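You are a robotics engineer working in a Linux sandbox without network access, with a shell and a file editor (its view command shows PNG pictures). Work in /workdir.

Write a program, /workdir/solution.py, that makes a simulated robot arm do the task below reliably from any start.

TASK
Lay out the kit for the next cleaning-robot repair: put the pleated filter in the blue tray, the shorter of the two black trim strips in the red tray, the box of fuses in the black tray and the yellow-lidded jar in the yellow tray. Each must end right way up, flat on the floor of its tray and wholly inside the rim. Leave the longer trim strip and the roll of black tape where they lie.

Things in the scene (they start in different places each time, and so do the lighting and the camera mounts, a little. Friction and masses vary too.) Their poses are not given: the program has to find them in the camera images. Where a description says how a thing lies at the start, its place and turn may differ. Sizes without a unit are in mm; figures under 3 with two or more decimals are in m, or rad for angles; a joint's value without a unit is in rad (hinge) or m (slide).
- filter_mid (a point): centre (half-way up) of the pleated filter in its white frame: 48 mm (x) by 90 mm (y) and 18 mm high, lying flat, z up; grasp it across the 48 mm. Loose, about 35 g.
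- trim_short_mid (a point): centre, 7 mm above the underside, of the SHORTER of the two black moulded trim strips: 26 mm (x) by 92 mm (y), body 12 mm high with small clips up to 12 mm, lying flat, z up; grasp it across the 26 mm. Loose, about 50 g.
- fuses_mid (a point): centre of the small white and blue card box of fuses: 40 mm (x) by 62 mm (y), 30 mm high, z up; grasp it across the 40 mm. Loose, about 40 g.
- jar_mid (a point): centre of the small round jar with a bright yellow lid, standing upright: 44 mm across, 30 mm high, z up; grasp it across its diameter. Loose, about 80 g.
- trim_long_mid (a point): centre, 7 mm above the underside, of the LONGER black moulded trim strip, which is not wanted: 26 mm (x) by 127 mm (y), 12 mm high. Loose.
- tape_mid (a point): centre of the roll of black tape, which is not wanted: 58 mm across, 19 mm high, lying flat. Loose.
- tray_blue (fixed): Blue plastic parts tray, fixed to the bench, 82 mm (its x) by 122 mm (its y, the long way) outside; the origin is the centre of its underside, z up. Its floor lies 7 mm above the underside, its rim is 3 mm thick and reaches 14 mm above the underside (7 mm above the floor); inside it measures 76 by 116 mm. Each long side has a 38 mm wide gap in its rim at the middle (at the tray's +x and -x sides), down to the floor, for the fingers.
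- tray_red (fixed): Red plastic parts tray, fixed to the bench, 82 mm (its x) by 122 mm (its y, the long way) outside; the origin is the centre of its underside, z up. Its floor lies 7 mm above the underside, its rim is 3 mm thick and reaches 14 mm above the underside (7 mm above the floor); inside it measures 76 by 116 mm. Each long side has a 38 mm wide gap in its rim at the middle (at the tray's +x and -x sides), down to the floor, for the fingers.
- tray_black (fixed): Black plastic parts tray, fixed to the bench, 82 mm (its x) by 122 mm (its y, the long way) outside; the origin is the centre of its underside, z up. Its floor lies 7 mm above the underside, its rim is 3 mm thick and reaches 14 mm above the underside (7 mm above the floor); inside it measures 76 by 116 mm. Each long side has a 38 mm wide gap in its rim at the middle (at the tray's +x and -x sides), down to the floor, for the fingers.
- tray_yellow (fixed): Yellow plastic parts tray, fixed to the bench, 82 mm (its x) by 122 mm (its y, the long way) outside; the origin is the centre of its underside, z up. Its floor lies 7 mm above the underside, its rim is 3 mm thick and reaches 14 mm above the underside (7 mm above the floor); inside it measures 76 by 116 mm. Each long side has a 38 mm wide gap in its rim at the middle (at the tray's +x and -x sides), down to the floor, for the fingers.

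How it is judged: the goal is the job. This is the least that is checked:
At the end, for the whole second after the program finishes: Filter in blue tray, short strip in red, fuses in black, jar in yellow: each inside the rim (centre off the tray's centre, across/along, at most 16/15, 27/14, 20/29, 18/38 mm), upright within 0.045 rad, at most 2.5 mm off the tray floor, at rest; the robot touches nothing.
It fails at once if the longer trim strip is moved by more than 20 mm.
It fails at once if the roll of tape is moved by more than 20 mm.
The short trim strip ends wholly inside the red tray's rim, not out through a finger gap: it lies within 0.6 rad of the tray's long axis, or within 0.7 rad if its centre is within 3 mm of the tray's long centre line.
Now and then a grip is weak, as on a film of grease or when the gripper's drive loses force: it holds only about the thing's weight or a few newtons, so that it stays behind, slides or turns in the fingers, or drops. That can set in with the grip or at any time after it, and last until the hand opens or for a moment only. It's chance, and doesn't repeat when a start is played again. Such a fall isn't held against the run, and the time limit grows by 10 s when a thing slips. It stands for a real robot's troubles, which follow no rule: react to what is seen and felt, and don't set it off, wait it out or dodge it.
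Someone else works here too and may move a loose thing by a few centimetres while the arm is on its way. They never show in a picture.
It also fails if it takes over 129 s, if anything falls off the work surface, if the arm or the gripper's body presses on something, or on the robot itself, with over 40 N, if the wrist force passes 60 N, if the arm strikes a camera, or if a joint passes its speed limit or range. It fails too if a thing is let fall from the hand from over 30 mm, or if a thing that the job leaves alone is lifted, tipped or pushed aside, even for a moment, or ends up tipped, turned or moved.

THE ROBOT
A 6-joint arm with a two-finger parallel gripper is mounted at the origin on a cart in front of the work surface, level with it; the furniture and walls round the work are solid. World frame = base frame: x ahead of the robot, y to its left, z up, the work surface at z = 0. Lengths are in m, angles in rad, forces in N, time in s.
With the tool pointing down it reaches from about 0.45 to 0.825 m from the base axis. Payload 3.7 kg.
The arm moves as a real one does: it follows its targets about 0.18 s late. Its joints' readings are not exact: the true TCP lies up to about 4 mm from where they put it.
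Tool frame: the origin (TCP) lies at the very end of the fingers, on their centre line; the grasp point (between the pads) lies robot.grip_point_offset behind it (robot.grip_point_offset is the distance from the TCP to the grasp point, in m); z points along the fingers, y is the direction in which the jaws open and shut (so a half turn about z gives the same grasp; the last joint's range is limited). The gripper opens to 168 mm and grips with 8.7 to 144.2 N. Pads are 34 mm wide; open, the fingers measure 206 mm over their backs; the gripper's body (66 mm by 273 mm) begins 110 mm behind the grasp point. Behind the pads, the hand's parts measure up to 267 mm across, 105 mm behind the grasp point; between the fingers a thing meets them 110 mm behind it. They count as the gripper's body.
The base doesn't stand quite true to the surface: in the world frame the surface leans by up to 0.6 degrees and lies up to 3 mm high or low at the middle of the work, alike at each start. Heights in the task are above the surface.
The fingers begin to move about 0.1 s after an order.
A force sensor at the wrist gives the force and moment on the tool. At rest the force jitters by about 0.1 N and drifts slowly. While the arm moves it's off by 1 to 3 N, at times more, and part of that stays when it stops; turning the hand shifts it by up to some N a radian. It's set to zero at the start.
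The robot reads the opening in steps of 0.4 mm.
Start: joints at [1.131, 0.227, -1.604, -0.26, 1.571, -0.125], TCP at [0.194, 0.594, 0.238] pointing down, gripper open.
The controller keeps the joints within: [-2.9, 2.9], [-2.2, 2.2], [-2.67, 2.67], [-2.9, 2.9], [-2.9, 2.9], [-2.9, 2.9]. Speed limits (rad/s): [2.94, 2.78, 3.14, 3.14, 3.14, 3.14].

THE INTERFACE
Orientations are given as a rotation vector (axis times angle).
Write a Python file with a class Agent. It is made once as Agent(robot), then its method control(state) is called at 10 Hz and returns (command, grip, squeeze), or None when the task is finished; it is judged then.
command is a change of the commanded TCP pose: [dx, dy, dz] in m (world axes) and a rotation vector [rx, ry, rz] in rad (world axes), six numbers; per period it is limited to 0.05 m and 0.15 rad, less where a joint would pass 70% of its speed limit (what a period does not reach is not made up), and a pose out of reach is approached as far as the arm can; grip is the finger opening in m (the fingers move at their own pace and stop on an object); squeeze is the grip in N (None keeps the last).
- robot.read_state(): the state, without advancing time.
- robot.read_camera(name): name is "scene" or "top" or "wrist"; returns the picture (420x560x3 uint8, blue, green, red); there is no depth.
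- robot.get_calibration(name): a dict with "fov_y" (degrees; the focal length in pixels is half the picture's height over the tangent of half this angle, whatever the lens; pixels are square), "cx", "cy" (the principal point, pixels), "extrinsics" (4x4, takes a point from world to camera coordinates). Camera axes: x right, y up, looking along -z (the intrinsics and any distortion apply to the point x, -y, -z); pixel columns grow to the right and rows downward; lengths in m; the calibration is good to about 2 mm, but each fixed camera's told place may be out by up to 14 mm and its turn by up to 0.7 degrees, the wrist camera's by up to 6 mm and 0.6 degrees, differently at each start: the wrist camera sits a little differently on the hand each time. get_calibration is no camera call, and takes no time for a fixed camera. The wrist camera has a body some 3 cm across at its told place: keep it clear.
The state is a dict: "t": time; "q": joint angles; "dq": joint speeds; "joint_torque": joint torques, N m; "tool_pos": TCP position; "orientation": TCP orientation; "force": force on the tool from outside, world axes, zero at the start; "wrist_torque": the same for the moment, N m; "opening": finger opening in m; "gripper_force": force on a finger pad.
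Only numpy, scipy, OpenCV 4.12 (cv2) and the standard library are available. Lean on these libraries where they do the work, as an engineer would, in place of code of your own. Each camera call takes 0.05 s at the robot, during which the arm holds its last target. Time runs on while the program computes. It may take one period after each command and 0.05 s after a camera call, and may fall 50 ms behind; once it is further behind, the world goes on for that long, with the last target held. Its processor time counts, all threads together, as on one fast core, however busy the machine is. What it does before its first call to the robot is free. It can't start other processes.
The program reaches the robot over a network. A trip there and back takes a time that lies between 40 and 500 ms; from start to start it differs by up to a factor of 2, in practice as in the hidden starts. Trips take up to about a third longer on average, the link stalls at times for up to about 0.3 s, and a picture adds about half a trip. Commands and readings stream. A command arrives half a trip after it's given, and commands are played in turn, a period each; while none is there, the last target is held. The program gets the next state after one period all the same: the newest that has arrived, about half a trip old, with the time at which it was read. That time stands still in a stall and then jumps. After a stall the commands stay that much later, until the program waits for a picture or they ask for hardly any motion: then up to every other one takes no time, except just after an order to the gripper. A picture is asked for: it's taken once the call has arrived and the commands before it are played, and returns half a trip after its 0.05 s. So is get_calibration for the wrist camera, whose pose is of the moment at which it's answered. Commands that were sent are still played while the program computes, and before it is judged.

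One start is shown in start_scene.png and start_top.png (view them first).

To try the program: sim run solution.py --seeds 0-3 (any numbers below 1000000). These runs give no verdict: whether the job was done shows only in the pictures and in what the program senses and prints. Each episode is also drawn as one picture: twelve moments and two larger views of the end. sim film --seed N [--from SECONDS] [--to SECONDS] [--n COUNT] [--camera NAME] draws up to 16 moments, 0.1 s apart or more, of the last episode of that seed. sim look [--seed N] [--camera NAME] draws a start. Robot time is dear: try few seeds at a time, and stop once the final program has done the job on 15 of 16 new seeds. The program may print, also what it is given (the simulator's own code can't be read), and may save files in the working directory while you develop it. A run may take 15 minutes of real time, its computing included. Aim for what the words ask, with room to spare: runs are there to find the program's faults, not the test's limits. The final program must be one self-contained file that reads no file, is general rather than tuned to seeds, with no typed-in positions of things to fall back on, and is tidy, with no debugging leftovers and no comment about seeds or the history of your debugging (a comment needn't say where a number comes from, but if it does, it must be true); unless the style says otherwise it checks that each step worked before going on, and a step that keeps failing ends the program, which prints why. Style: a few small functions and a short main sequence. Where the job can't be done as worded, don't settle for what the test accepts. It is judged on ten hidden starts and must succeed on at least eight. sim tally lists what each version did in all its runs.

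View /workdir/start_scene.png

View /workdir/start_top.png

```bash
cd /workdir; ls -la; sim --help; sim run --help; sim look --help; nproc; python3 -V
```

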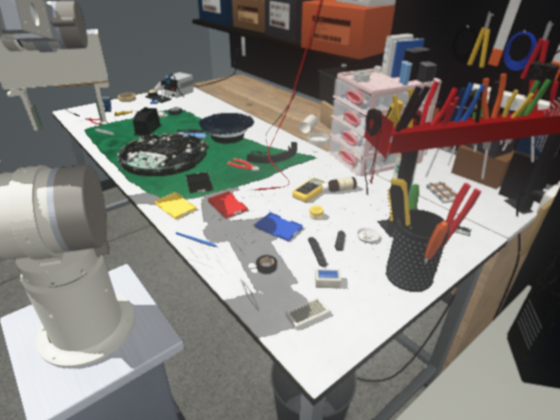

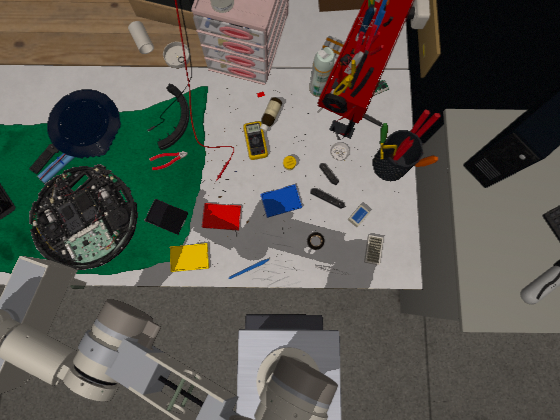

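```text
total 648
drwxr-xr-x  3 agent agent   4096 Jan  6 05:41 .
drwxr-xr-x 23 root  root    4096 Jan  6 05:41 ..
drwxr-xr-x  2 agent agent   4096 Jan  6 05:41 pics
-rw-r--r--  1 agent agent 298579 Jan  1  1970 start_scene.png
-rw-r--r--  1 agent agent 350461 Jan  1  1970 start_top.png
usage: sim [-h] {run,look,film,tally} ...

positional arguments:
  {run,look,film,tally}

options:
  -h, --help            show this help message and exit
usage: sim run [-h] [--seeds SEEDS] [--film] program

positional arguments:
  program

options:
  -h, --help     show this help message and exit
  --seeds SEEDS
  --film
usage: sim look [-h] [--seed SEED] [--camera CAMERA]

options:
  -h, --help       show this help message and exit
  --seed SEED
  --camera CAMERA
4
Python 3.13.15
```

```bash
cd /workdir; for s in 1 2 3 4 5 6; do sim look --seed $s --camera top; done; sim look --seed 1 --camera wrist; ls pics; sim tally
```

```text
picture: /workdir/pics/look_1.png
picture: /workdir/pics/look_2.png
picture: /workdir/pics/look_3.png
picture: /workdir/pics/look_4.png
picture: /workdir/pics/look_5.png
picture: /workdir/pics/look_6.png
picture: /workdir/pics/look_7.png
look_1.png
look_2.png
look_3.png
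look_4.png
look_5.png
look_6.png
look_7.png
no runs yet
```

```bash
cd /workdir; python3 -c "
import cv2,numpy as np
ims=[cv2.imread(f'pics/look_{i}.png') for i in range(1,8)]
print([i.shape for i in ims])
c=[cv2.resize(i[70:310,120:460],None,fx=2,fy=2,interpolation=cv2.INTER_CUBIC) for i in ims[:6]]
cv2.imwrite('m.png',np.vstack([np.hstack(c[i:i+2]) for i in (0,2,4)]))"
```

View /workdir/m.png

View /workdir/pics/look_7.png

```text
[(420, 560, 3), (420, 560, 3), (420, 560, 3), (420, 560, 3), (420, 560, 3), (420, 560, 3), (420, 560, 3)]
```

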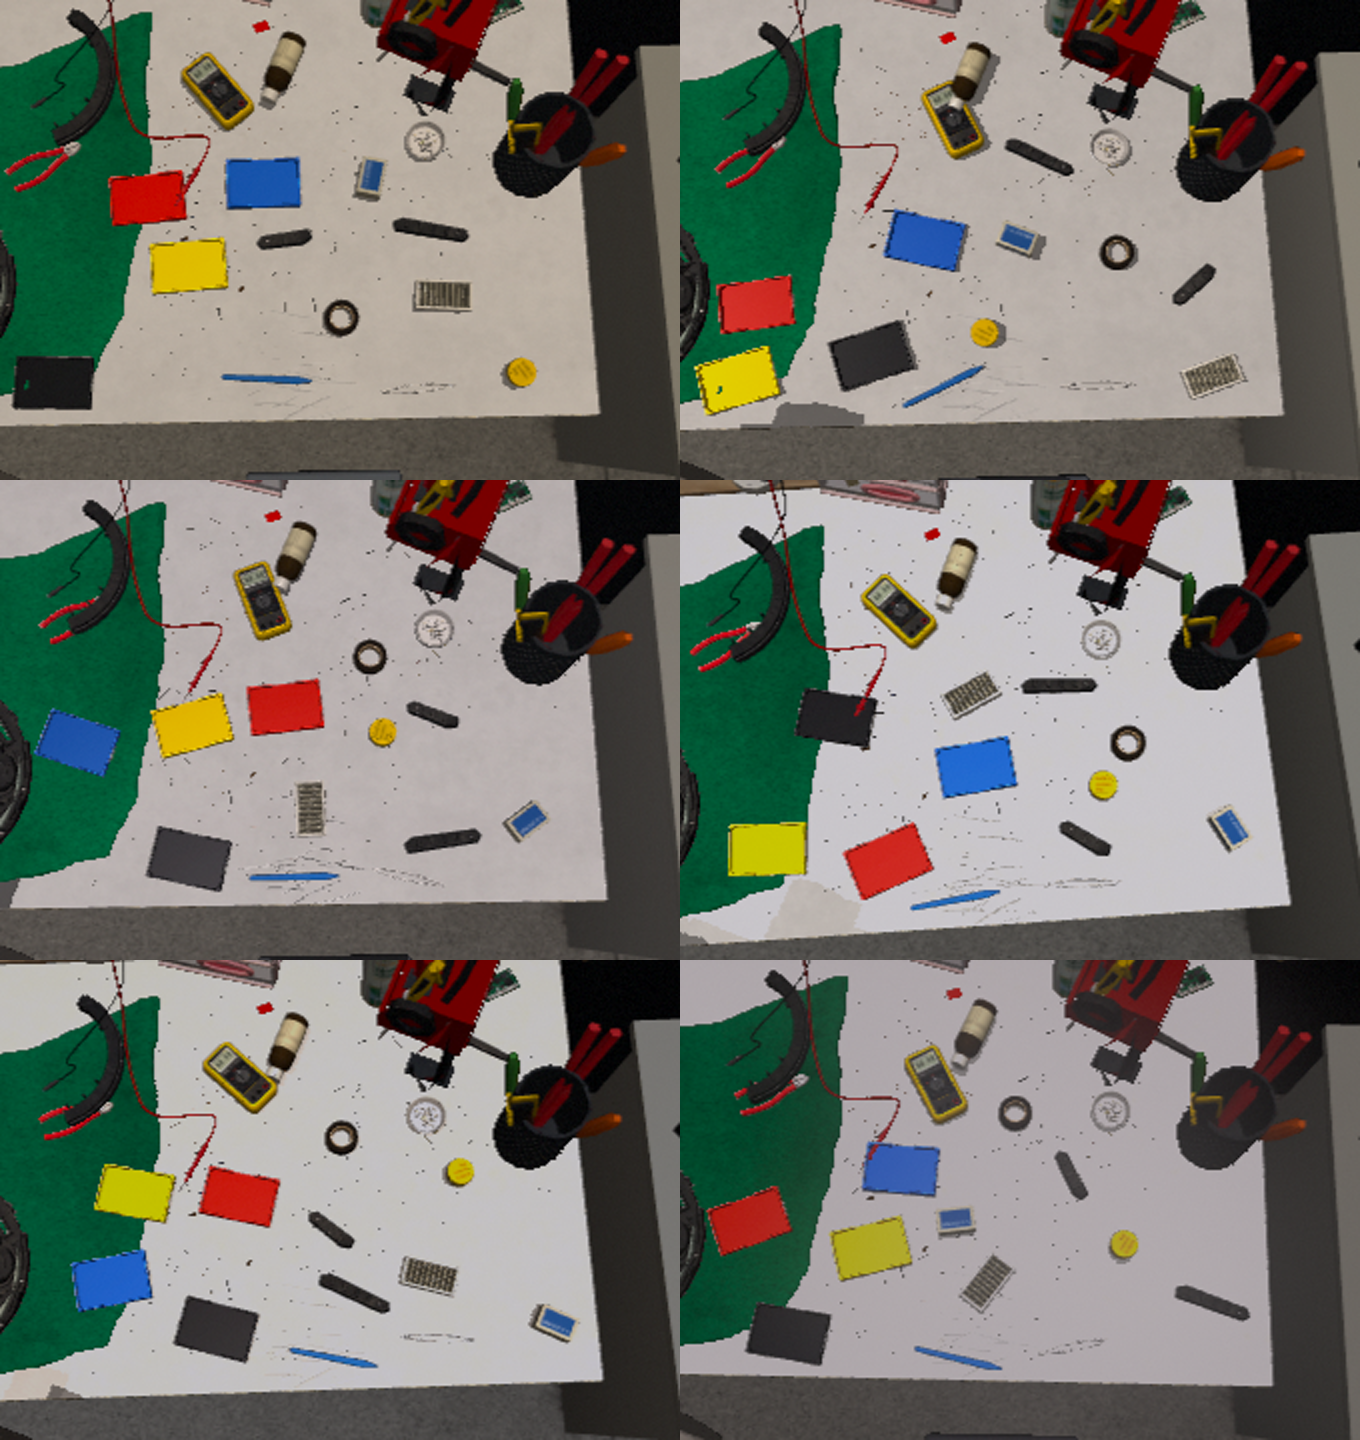

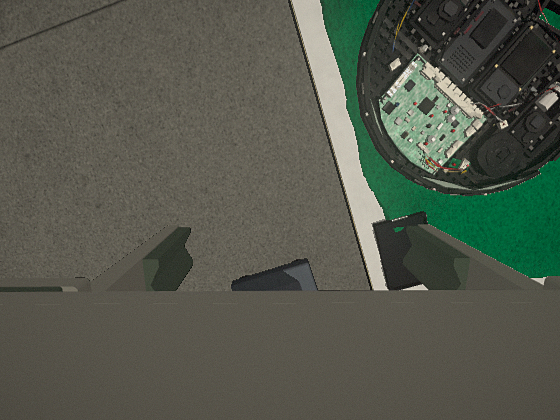

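```bash
cd /workdir; mkdir -p d; cat > probe.py <<'E'
import numpy as np, cv2, pickle
np.set_printoptions(precision=4,suppress=True)
class Agent:
    def __init__(s,r):
        s.r=r
        print([a for a in dir(r) if not a.startswith('_')], r.grip_point_offset)
        st=r.read_state(); print(st)
        D={'st':st}
        for n in ('top','scene','wrist'):
            c=r.get_calibration(n); print(n,c,np.linalg.inv(c['extrinsics']), r.read_state()['t'])
            D[n]=(r.read_camera(n),c); print(r.read_state()['t'])
        pickle.dump(D,open('d/p0.pkl','wb'))
    def control(s,st): print(st['t']); return None
E
sim run probe.py --seeds 1; ls d
```

```text
seed 1: ran (2.18 s)
  peaks (forces smoothed over 0.04 s; joint_speed as a share of its limit): {'wrist_N': 0.02, 'joint_speed': 0.0}
  printed:
    ['IKError', 'get_calibration', 'grip_point_offset', 'read_camera', 'read_state'] 0.0115
    {'t': 0.0, 'q': array([ 1.1309,  0.2272, -1.605 , -0.2595,  1.5708, -0.1251]), 'dq': array([-0.0002,  0.0002, -0.0014,  0.0002,  0.0015,  0.0012]), 'joint_torque': array([  0.1804, -44.8788,  33.6652,  -8.8099,   0.0269,   0.0262]), 'tool_pos': array([0.1933, 0.5939, 0.2376]), 'orientation': array([ 2.5415,  1.8452, -0.0026]), 'force': array([0., 0., 0.]), 'wrist_torque': array([0.0088, 0.0058, 0.0033]), 'gripper_force': 0.0, 'opening': 0.167926}
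    top {'fov_y': 52.185908790617226, 'cx': 275.7165415721755, 'cy': 201.54074966696965, 'extrinsics': array([[-0.0187, -0.9998, -0.0021,  0.0514],
           [ 0.9822, -0.0188,  0.1867, -0.5129],
           [-0.1867,  0.0014,  0.9824, -1.3023],
           [ 0.    ,  0.    ,  0.    ,  1.    ]])} [[-0.0187  0.9822 -0.1867  0.2616]
     [-0.9998 -0.0188  0.0014  0.0436]
     [-0.0021  0.1867  0.9824  1.3752]
     [ 0.      0.      0.      1.    ]] 0.0
    0.175
    scene {'fov_y': 56.752067870688094, 'cx': 276.218418811707, 'cy': 210.02980961020714, 'extrinsics': array([[ 0.7904, -0.6126, -0.001 , -0.4217],
           [ 0.3471,  0.4465,  0.8247, -0.2469],
           [-0.5047, -0.6522,  0.5656, -0.865 ],
           [ 0.    ,  0.    ,  0.    ,  1.    ]])} [[ 0.7904  0.3471 -0.5047 -0.0175]
     [-0.6126  0.4465 -0.6522 -0.7123]
     [-0.001   0.8247  0.5656  0.6924]
     [ 0.      0.      0.      1.    ]] 0.175
    0.4
    wrist {'fov_y': 71.12619791814576, 'cx': 277.54183609638113, 'cy': 208.6611946225963, 'extrinsics': array([[ 0.9509, -0.3096,  0.    ,  0.0199],
           [ 0.3007,  0.9234, -0.2385, -0.5756],
           [ 0.0738,  0.2268,  0.9711, -0.6108],
           [ 0.    ,  0.    ,  0.    ,  1.    ]])} [[ 0.9509  0.3007  0.0738  0.1992]
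     [-0.3096  0.9234  0.2268  0.6762]
     [ 0.     -0.2385  0.9711  0.4558]
     [ 0.      0.      0.      1.    ]] 0.575
    0.8083
    0.8083
1 run
p0.pkl
```

```bash
cd /workdir; cat > rect.py <<'E'
import numpy as np,cv2,pickle
def proj(c,P):
    E=c['extrinsics']; p=P@E[:3,:3].T+E[:3,3]; f=210/np.tan(np.radians(c['fov_y'])/2)
    return np.stack([c['cx']+f*p[...,0]/-p[...,2],c['cy']-f*p[...,1]/-p[...,2]],-1)
def rect(im,c,z=0,x=(1.05,.25),y=(.5,-.55),r=.001,grid=True):
    X,Y=np.meshgrid(np.arange(*x,-r),np.arange(*y,-r),indexing='ij')
    uv=proj(c,np.stack([X,Y,X*0+z],-1)).astype('f4')
    o=cv2.remap(im,uv,None,cv2.INTER_CUBIC)
    if grid:
      for g in np.arange(-1,1.2,.1):
        i=int((x[0]-g)/r); j=int((y[0]-g)/r)
        cv2.line(o,(0,i),(5000,i),(255,0,255),1);cv2.line(o,(j,0),(j,5000),(255,0,255),1)
        cv2.putText(o,'%.1f'%g,(0,i),0,.5,(0,255,255));cv2.putText(o,'%.1f'%g,(j,15),0,.5,(0,255,255))
    return o
if __name__=='__main__':
    D=pickle.load(open('d/p0.pkl','rb'))
    cv2.imwrite('m.png',rect(*D['top']))
    cv2.imwrite('m2.png',np.vstack([cv2.resize(D[k][0],None,fx=2,fy=2,interpolation=cv2.INTER_CUBIC) for k in('top','scene')]))
E
python3 rect.py
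```

View /workdir/m.png

View /workdir/m2.png

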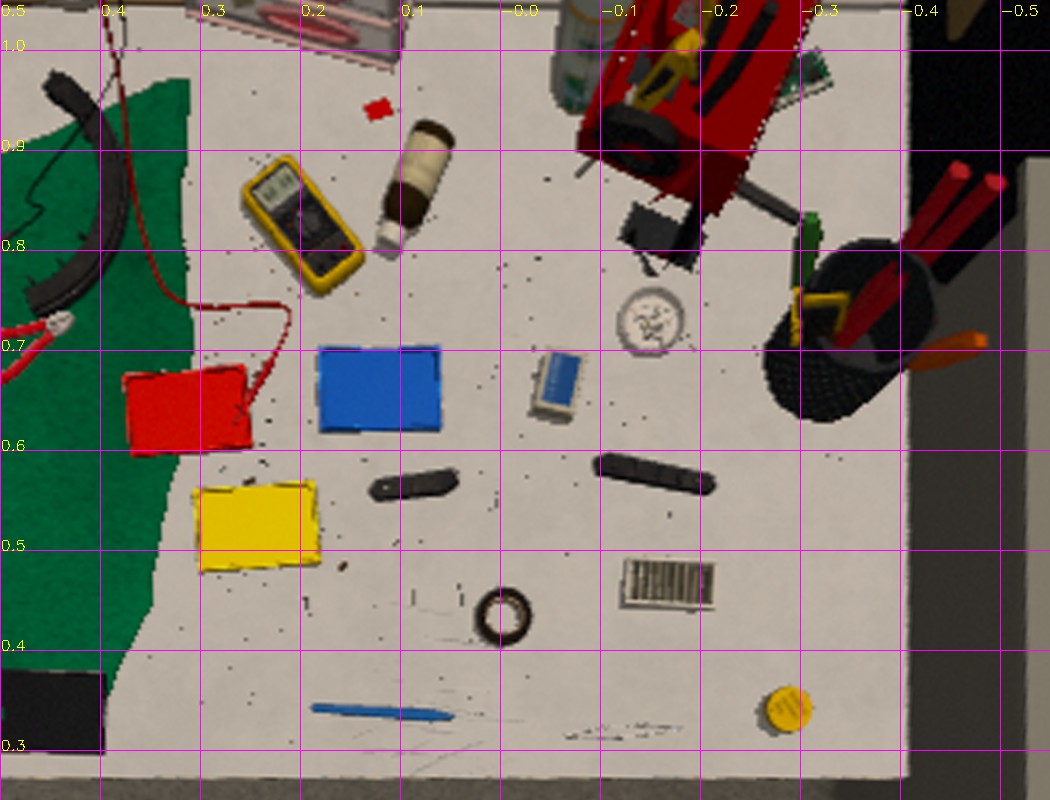

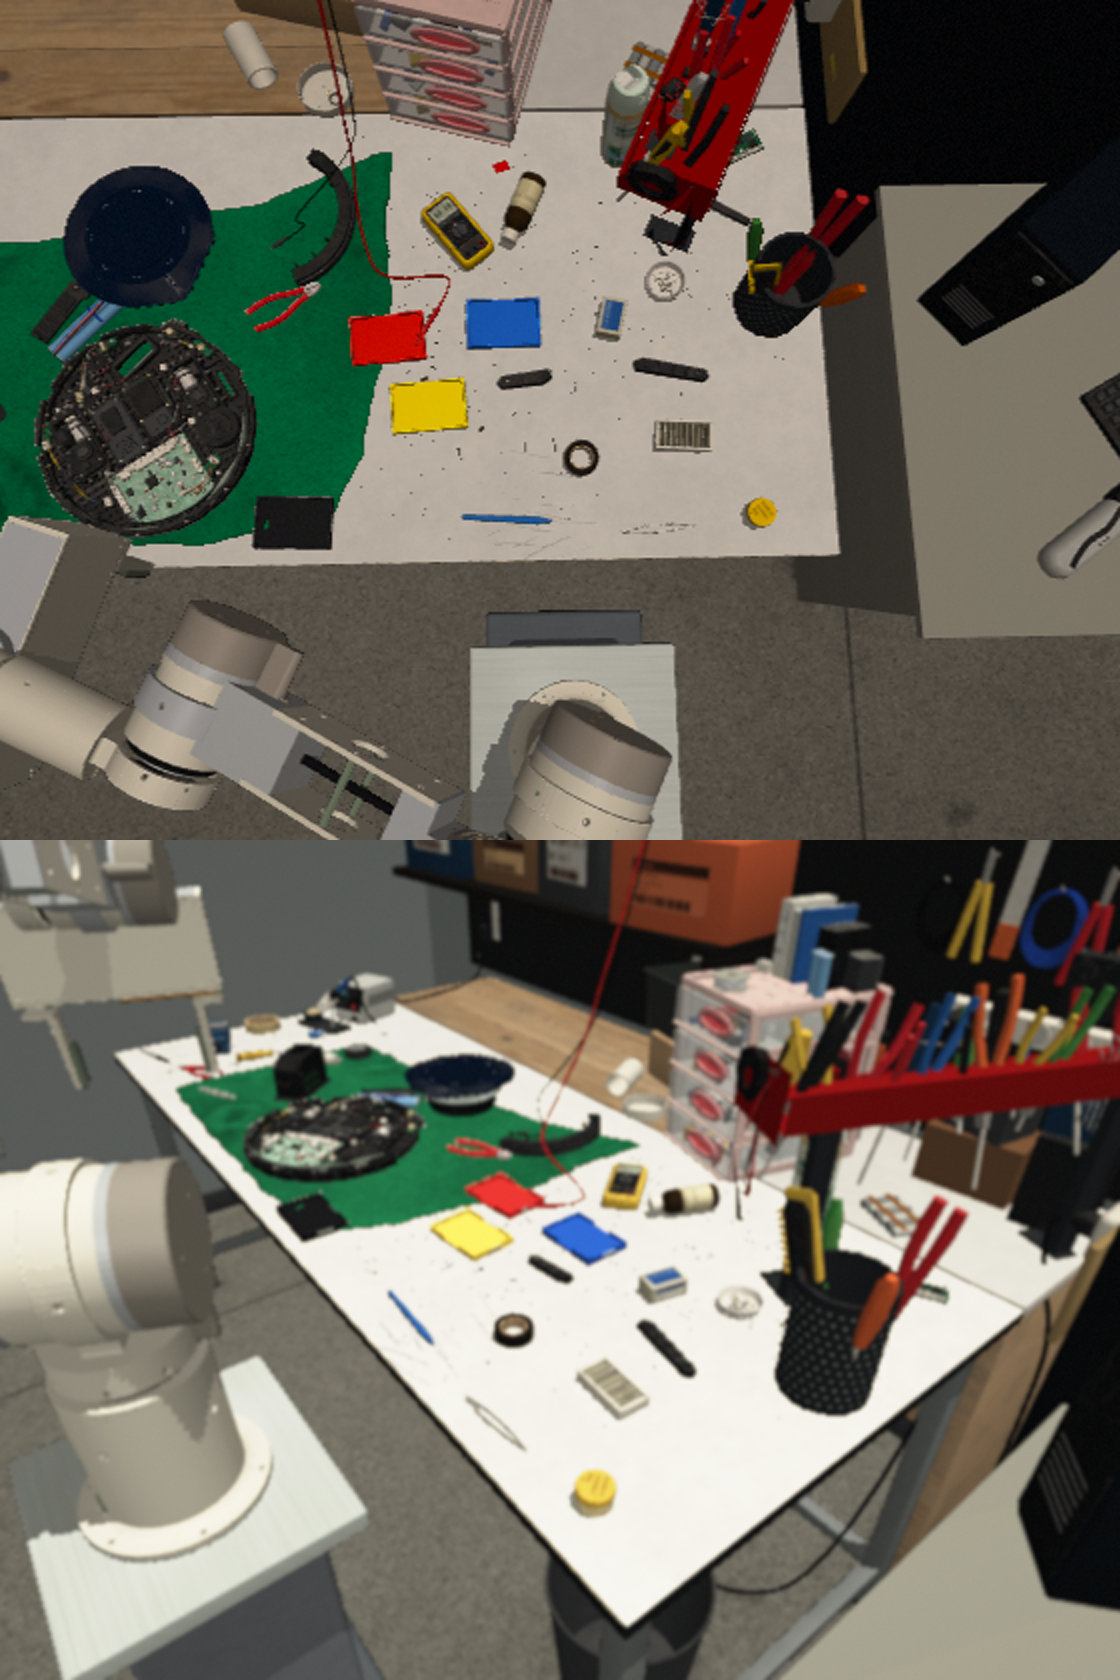

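```bash
cd /workdir; cat > tri.py <<'E'
from rect import *
from scipy.optimize import least_squares
D=pickle.load(open('d/p0.pkl','rb'))
for n,a,b in [('rackL',(619,187),(738,1100)),('rackR',(698,220),(778,1140)),('wheel',(652,170),(752,1050)),('y1',(750,265),(790,1190)),('y2',(778,267),(810,1192)),('r1',(838,196),(935,1202)),('r2',(862,200),(958,1213)),('or',(860,290),(888,1277)),('gr',(755,222),(835,1195)),('cuptop',(798,268),(840,1278)),('drv',(617,203),(740,1218)),('jar',(762,512),(595,1486)),('dish',(664,281),(739,1300)),('cable',(372,265),(548,1150)),('cable2',(448,280),(583,1195)),('vac',(145,425),(333,1130))]:
    r=least_squares(lambda P:np.r_[proj(D['top'][1],P)-np.array(a)/2,proj(D['scene'][1],P)-(np.array(b)-[0,840])/2],[.6,0,0]); print(n,r.x.round(3),r.fun.round(1))
E
python3 tri.py
```

```text
rackL [ 0.787 -0.067  0.266] [ 3.3 -4.2 -5.1  1.6]
rackR [ 0.74  -0.176  0.261] [ 3.7 -4.6 -5.1  1.7]
wheel [ 0.766 -0.099  0.351] [ 2.5 -3.1 -3.7  1.2]
y1 [ 0.679 -0.248  0.243] [ 3.7 -4.5 -4.6  1.5]
y2 [ 0.669 -0.282  0.259] [ 3.6 -4.3 -4.3  1.4]
r1 [ 0.773 -0.375  0.252] [ 3.7 -3.8 -3.9  1.4]
r2 [ 0.764 -0.406  0.256] [ 3.7 -3.6 -3.7  1.4]
or [ 0.646 -0.406  0.222] [ 3.9 -4.3 -4.   1.4]
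gr [ 0.751 -0.265  0.218] [ 3.5 -4.  -4.3  1.4]
cuptop [ 0.695 -0.333  0.16 ] [ 1.5 -1.8 -1.7  0.6]
drv [ 0.843 -0.073  0.062] [ 0.4 -0.6 -0.7  0.2]
jar [ 0.353 -0.296  0.011] [ 2.3 -4.5 -3.4  0.8]
dish [ 0.74 -0.16  0.  ] [ 2.5 -3.6 -3.7  1.1]
cable [0.758 0.324 0.047] [ 1.6 -2.8 -3.6  0.9]
cable2 [0.744 0.204 0.011] [ 1.8 -3.1 -3.6  0.9]
vac [0.501 0.688 0.029] [ 0.7 -1.9 -2.5  0.4]
```

```bash
cd /workdir; cat > probe.py <<'E'
import numpy as np, cv2, pickle
from scipy.spatial.transform import Rotation as R
np.set_printoptions(precision=4,suppress=True,linewidth=200)
def down(y): return R.from_euler('xz',[np.pi,y])
class Agent:
    def __init__(s,r):
        s.r=r; s.st=r.read_state(); s.p=s.st['tool_pos'].copy(); s.R=R.from_rotvec(s.st['orientation']); m=s.R.as_matrix(); s.yaw=np.arctan2(m[1,0],m[0,0]); s.g=.168; s.sq=20; s.gen=s.main(); s.D=[]; s.v=False
    def control(s,st):
        s.st=st
        if s.v: print('%.2f'%st['t'],s.p[2].round(4),st['tool_pos'],st['force'].round(1),st['wrist_torque'].round(2),round(st['opening'],4),round(st['gripper_force'],1))
        return next(s.gen,None)
    def step(s,p,y):
        Rn=down(y); c=np.r_[p-s.p,(Rn*s.R.inv()).as_rotvec()]; s.p=np.array(p);s.R=Rn;s.yaw=y
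        return c,s.g,s.sq
    def move(s,p,y,v=.25):
        p0,y0=s.p,s.yaw; p=np.array(p); n=int(max(np.linalg.norm(p-p0)/v,abs(y-y0)/.85,.4)*10)+1
        for i in range(1,n+1):
            u=(1-np.cos(np.pi*i/n))/2; yield s.step(p0+u*(p-p0),y0+u*(y-y0))
    def wait(s,n):
        for i in range(n): yield s.step(s.p,s.yaw)
    def snap(s):
        yield from s.wait(5)
        im=s.r.read_camera('wrist');c=s.r.get_calibration('wrist');st=s.r.read_state()
        T=np.eye(4);T[:3,:3]=R.from_rotvec(st['orientation']).as_matrix();T[:3,3]=st['tool_pos']
        H=np.linalg.inv(c['extrinsics']@T)
        print('snap',len(s.D),st['t'],s.p,st['tool_pos']-s.p,(R.from_rotvec(st['orientation'])*s.R.inv()).as_rotvec(),st['q'],H[:3,3],R.from_matrix(H[:3,:3]).as_rotvec(),st['force'])
        s.D.append((im,c,st)); pickle.dump(s.D,open('d/p1.pkl','wb'))
    def main(s):
        h=np.pi/2
        for p,y in [([.45,.35,.15],h),([.55,.12,.12],h),([.55,.12,.12],0),([.55,.12,.12],-h),([.62,-.05,.08],-h),([.36,-.29,.08],0),([.47,-.17,.1],h)]:
            yield from s.move(p,y); yield from s.snap()
        s.g=.11
        yield from s.move([.47,-.17,.045],h); yield from s.snap()
        yield from s.move([.47,-.17,.012],h); yield from s.snap()
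        f=s.st['force'][2]; s.v=True
        while s.st['force'][2]-f<3 and s.p[2]>-.012: yield s.step(s.p-[0,0,.0005],h)
        z=s.st['tool_pos'][2]
        yield from s.wait(3)
        yield from s.move([.47,-.17,z+.008],h)
        s.g=0
        yield from s.wait(14)
        yield from s.move([.47,-.17,.06],h)
        yield from s.snap(); s.v=False
        yield from s.move([.66,.12,.06],h); yield from s.snap()
E
sim run probe.py --seeds 1; python3 -c "
import pickle,cv2,numpy as np
D=[d[0] for d in pickle.load(open('d/p1.pkl','rb'))]; D+=[D[0]*0]*(12-len(D))
cv2.imwrite('m.png',np.vstack([np.hstack(D[i:i+3]) for i in range(0,12,3)]))"
```

View /workdir/m.png

```text
seed 1: stopped at 24.07 s: the force at the wrist passed 60 N (24.07 s)
  peaks (forces smoothed over 0.04 s; joint_speed as a share of its limit): {'wrist_N': 60.8, 'joint_speed': 0.58}
  printed:
    snap 0 2.35 [0.45 0.35 0.15] [-0.0001  0.0006  0.0008] [ 0.0018 -0.      0.0004] [ 0.5239  0.1792 -1.958  -0.5674  1.5723 -1.0473] [ 0.0798 -0.0199 -0.2184] [2.0944 2.0944 0.2512] [ 0.3336  0.746  -0.1143]
    snap 1 4.3667 [0.55 0.12 0.12] [0.0001 0.0008 0.001 ] [ 0.002  -0.0003  0.0005] [ 0.076   0.2168 -2.0234 -0.6697  1.5728 -1.4952] [ 0.0798 -0.0199 -0.2184] [2.0944 2.0945 0.2512] [0.1643 0.7517 0.0191]
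    snap 2 7.1833 [0.55 0.12 0.12] [0.0002 0.0004 0.0008] [-0.0002 -0.0018  0.    ] [ 0.0768  0.2169 -2.0248 -0.6727  1.5704  0.0768] [ 0.0798 -0.0199 -0.2184] [2.0944 2.0945 0.2512] [-1.6389  0.2352 -0.0325]
    snap 3 9.9667 [0.55 0.12 0.12] [0.0002 0.0004 0.0009] [-0.0019  0.0002  0.    ] [ 0.0776  0.2175 -2.0218 -0.6682  1.5689  1.6484] [ 0.0798 -0.0199 -0.2184] [2.0944 2.0945 0.2512] [-2.2139  2.4307  0.1087]
    snap 4 11.6583 [ 0.62 -0.05  0.08] [0.0002 0.0008 0.0011] [-0.002   0.0001  0.0006] [-0.2039  0.4456 -1.8547 -0.7298  1.5688  1.3663] [ 0.0798 -0.0199 -0.2184] [2.0944 2.0945 0.2512] [-2.1251  2.0607 -0.1487]
    snap 5 14.4667 [ 0.36 -0.29  0.08] [0.0003 0.0006 0.0009] [-0.0002 -0.0019  0.0003] [-0.8472  0.0474 -2.3975 -0.8755  1.5721 -0.8475] [ 0.0798 -0.0199 -0.2184] [2.0944 2.0945 0.2512] [-1.9584  0.5426 -0.1948]
    snap 6 17.275 [ 0.47 -0.17  0.1 ] [0.0002 0.0004 0.0009] [ 0.0018 -0.0002 -0.0001] [-0.504   0.0936 -2.2536 -0.7757  1.5725 -2.0747] [ 0.0798 -0.0199 -0.2184] [2.0944 2.0945 0.2512] [0.0292 0.6474 0.3654]
    snap 7 18.6583 [ 0.47  -0.17   0.045] [0.0006 0.0003 0.0017] [ 0.0011 -0.0015  0.0001] [-0.5038  0.2601 -2.3048 -0.9949  1.5725 -2.0747] [ 0.0798 -0.0199 -0.2184] [2.0944 2.0945 0.2512] [0.6455 0.2218 0.2042]
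    snap 8 20.0917 [ 0.47  -0.17   0.012] [0.0005 0.0004 0.0013] [ 0.0015 -0.001   0.0001] [-0.5038  0.3774 -2.3187 -1.1255  1.5726 -2.0747] [ 0.0797 -0.0199 -0.2185] [2.0943 2.0944 0.2512] [ 0.0983  0.4846 -0.4122]
    20.18 0.0115 [ 0.4703 -0.1695  0.0131] [ 0.2  0.4 -0.1] [0.02 0.01 0.  ] 0.11 0.0
    20.29 0.011 [ 0.4702 -0.1695  0.013 ] [ 0.2  0.6 -0.2] [ 0.02 -0.    0.  ] 0.11 0.0
    20.38 0.0105 [ 0.4703 -0.1695  0.0129] [ 0.2  0.3 -0.1] [0.02 0.02 0.01] 0.11 0.0
    20.48 0.01 [ 0.4703 -0.1695  0.0125] [ 0.5  0.4 -0.4] [ 0.01 -0.    0.01] 0.11 0.0
    20.59 0.0095 [ 0.4702 -0.1695  0.0119] [ 0.6 -0.1  0.2] [ 0.02  0.01 -0.  ] 0.11 0.0
    20.69 0.009 [ 0.4702 -0.1695  0.0113] [ 0.4 -0.1  0.4] [ 0.01  0.   -0.01] 0.11 0.0
    20.79 0.0085 [ 0.4702 -0.1695  0.0108] [0.3 0.3 0.7] [ 0.03 -0.   -0.02] 0.11 0.0
    20.88 0.008 [ 0.4702 -0.1695  0.0104] [ 0.1 -0.1 -0. ] [ 0.01  0.   -0.02] 0.11 0.0
    20.98 0.0075 [ 0.4702 -0.1695  0.01  ] [0.6 0.3 0.2] [ 0.02 -0.01 -0.  ] 0.11 0.0
    21.08 0.007 [ 0.4702 -0.1695  0.0095] [0.4 0.1 0.1] [ 0.02 -0.01 -0.01] 0.11 0.0
    21.19 0.0065 [ 0.4702 -0.1695  0.009 ] [ 0.8  0.3 -0.1] [ 0.02 -0.   -0.02] 0.11 0.0
    21.28 0.006 [ 0.4702 -0.1695  0.0085] [ 0.8  0.5 -0.1] [ 0.02 -0.   -0.01] 0.11 0.0
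    21.39 0.0055 [ 0.4702 -0.1695  0.0079] [0.3 0.5 0.2] [ 0.02 -0.01 -0.01] 0.11 0.0
    21.48 0.005 [ 0.4702 -0.1695  0.0075] [0.4 0.7 0.1] [ 0.02 -0.01  0.  ] 0.11 0.0
    21.59 0.0045 [ 0.4702 -0.1695  0.007 ] [0.7 0.6 0.3] [ 0.02 -0.   -0.01] 0.11 0.0
    21.68 0.004 [ 0.4702 -0.1695  0.0065] [0.7 0.5 0.6] [ 0.02 -0.   -0.  ] 0.11 0.0
    21.78 0.0035 [ 0.4702 -0.1695  0.006 ] [0.8 0.7 0.2] [ 0.03 -0.01 -0.02] 0.11 0.0
    21.89 0.003 [ 0.4702 -0.1695  0.0055] [0.3 0.5 0.2] [0.03 0.   0.  ] 0.11 0.0
    21.99 0.0025 [ 0.4702 -0.1695  0.005 ] [0.2 0.4 0.1] [ 0.02  0.   -0.  ] 0.11 0.0
    22.07 0.002 [ 0.4702 -0.1695  0.0045] [0.8 0.6 0.1] [ 0.02 -0.01 -0.01] 0.11 0.0
    22.18 0.0015 [ 0.4702 -0.1695  0.004 ] [ 0.4  0.7 -0.1] [0.01 0.   0.  ] 0.11 0.0
    22.28 0.001 [ 0.4702 -0.1695  0.0035] [0.7 0.4 0.4] [ 0.03 -0.01 -0.01] 0.11 0.0
    22.38 0.0005 [ 0.4702 -0.1695  0.003 ] [0.5 0.4 0.3] [ 0.02 -0.01 -0.01] 0.11 0.0
    22.47 -0.0 [ 0.4702 -0.1695  0.0026] [0.4 0.5 0.4] [ 0.02 -0.   -0.01] 0.11 0.0
    22.59 -0.0005 [ 0.4702 -0.1695  0.002 ] [0.5 0.9 0.7] [ 0.03 -0.01 -0.01] 0.11 0.0
    22.69 -0.001 [ 0.4702 -0.1695  0.0015] [0.7 0.5 0.5] [ 0.03 -0.01 -0.01] 0.11 0.0
    22.79 -0.0015 [ 0.4702 -0.1695  0.001 ] [0.7 0.7 0.4] [ 0.02 -0.   -0.01] 0.11 0.0
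    22.89 -0.002 [ 0.4702 -0.1695  0.0005] [1.  1.1 0.3] [ 0.02 -0.01 -0.02] 0.11 0.0
    22.98 -0.0025 [ 0.4702 -0.1695 -0.    ] [0.7 0.8 0.6] [0.01 0.   0.  ] 0.11 0.0
    23.08 -0.003 [ 0.4702 -0.1695 -0.0005] [0.5 1.4 0.3] [0.03 0.01 0.  ] 0.11 0.0
    23.19 -0.0035 [ 0.4702 -0.1695 -0.0011] [0.7 0.9 0.3] [ 0.03 -0.    0.  ] 0.11 0.0
    23.28 -0.004 [ 0.4702 -0.1695 -0.0015] [0.4 1.  0.6] [ 0.02 -0.02 -0.01] 0.11 0.0
    23.38 -0.0045 [ 0.4702 -0.1695 -0.002 ] [0.4 0.4 0.4] [ 0.03  0.01 -0.02] 0.11 0.0
    23.48 -0.005 [ 0.4702 -0.1695 -0.0025] [0.7 0.7 0.2] [ 0.02 -0.02 -0.  ] 0.11 0.0
    23.59 -0.0055 [ 0.4702 -0.1695 -0.003 ] [0.5 0.9 0.4] [ 0.01 -0.   -0.01] 0.11 0.0
    23.69 -0.006 [ 0.4702 -0.1695 -0.0035] [ 0.9  0.8 -0. ] [ 0.02 -0.   -0.01] 0.11 0.0
    23.79 -0.0065 [ 0.4702 -0.1695 -0.004 ] [0.7 0.5 0.3] [ 0.03 -0.01 -0.  ] 0.11 0.0
    23.89 -0.007 [ 0.4703 -0.1695 -0.0045] [-2.7  2.9 10.1] [ 0.81  1.67 -0.16] 0.11 5.0
    23.99 -0.007 [ 0.4704 -0.1696 -0.0046] [-17.8  15.1  42.8] [ 4.13  8.13 -0.91] 0.1103 21.4
seed 1 drawn, picture: /workdir/pics/film_2_1.png
1 run
```

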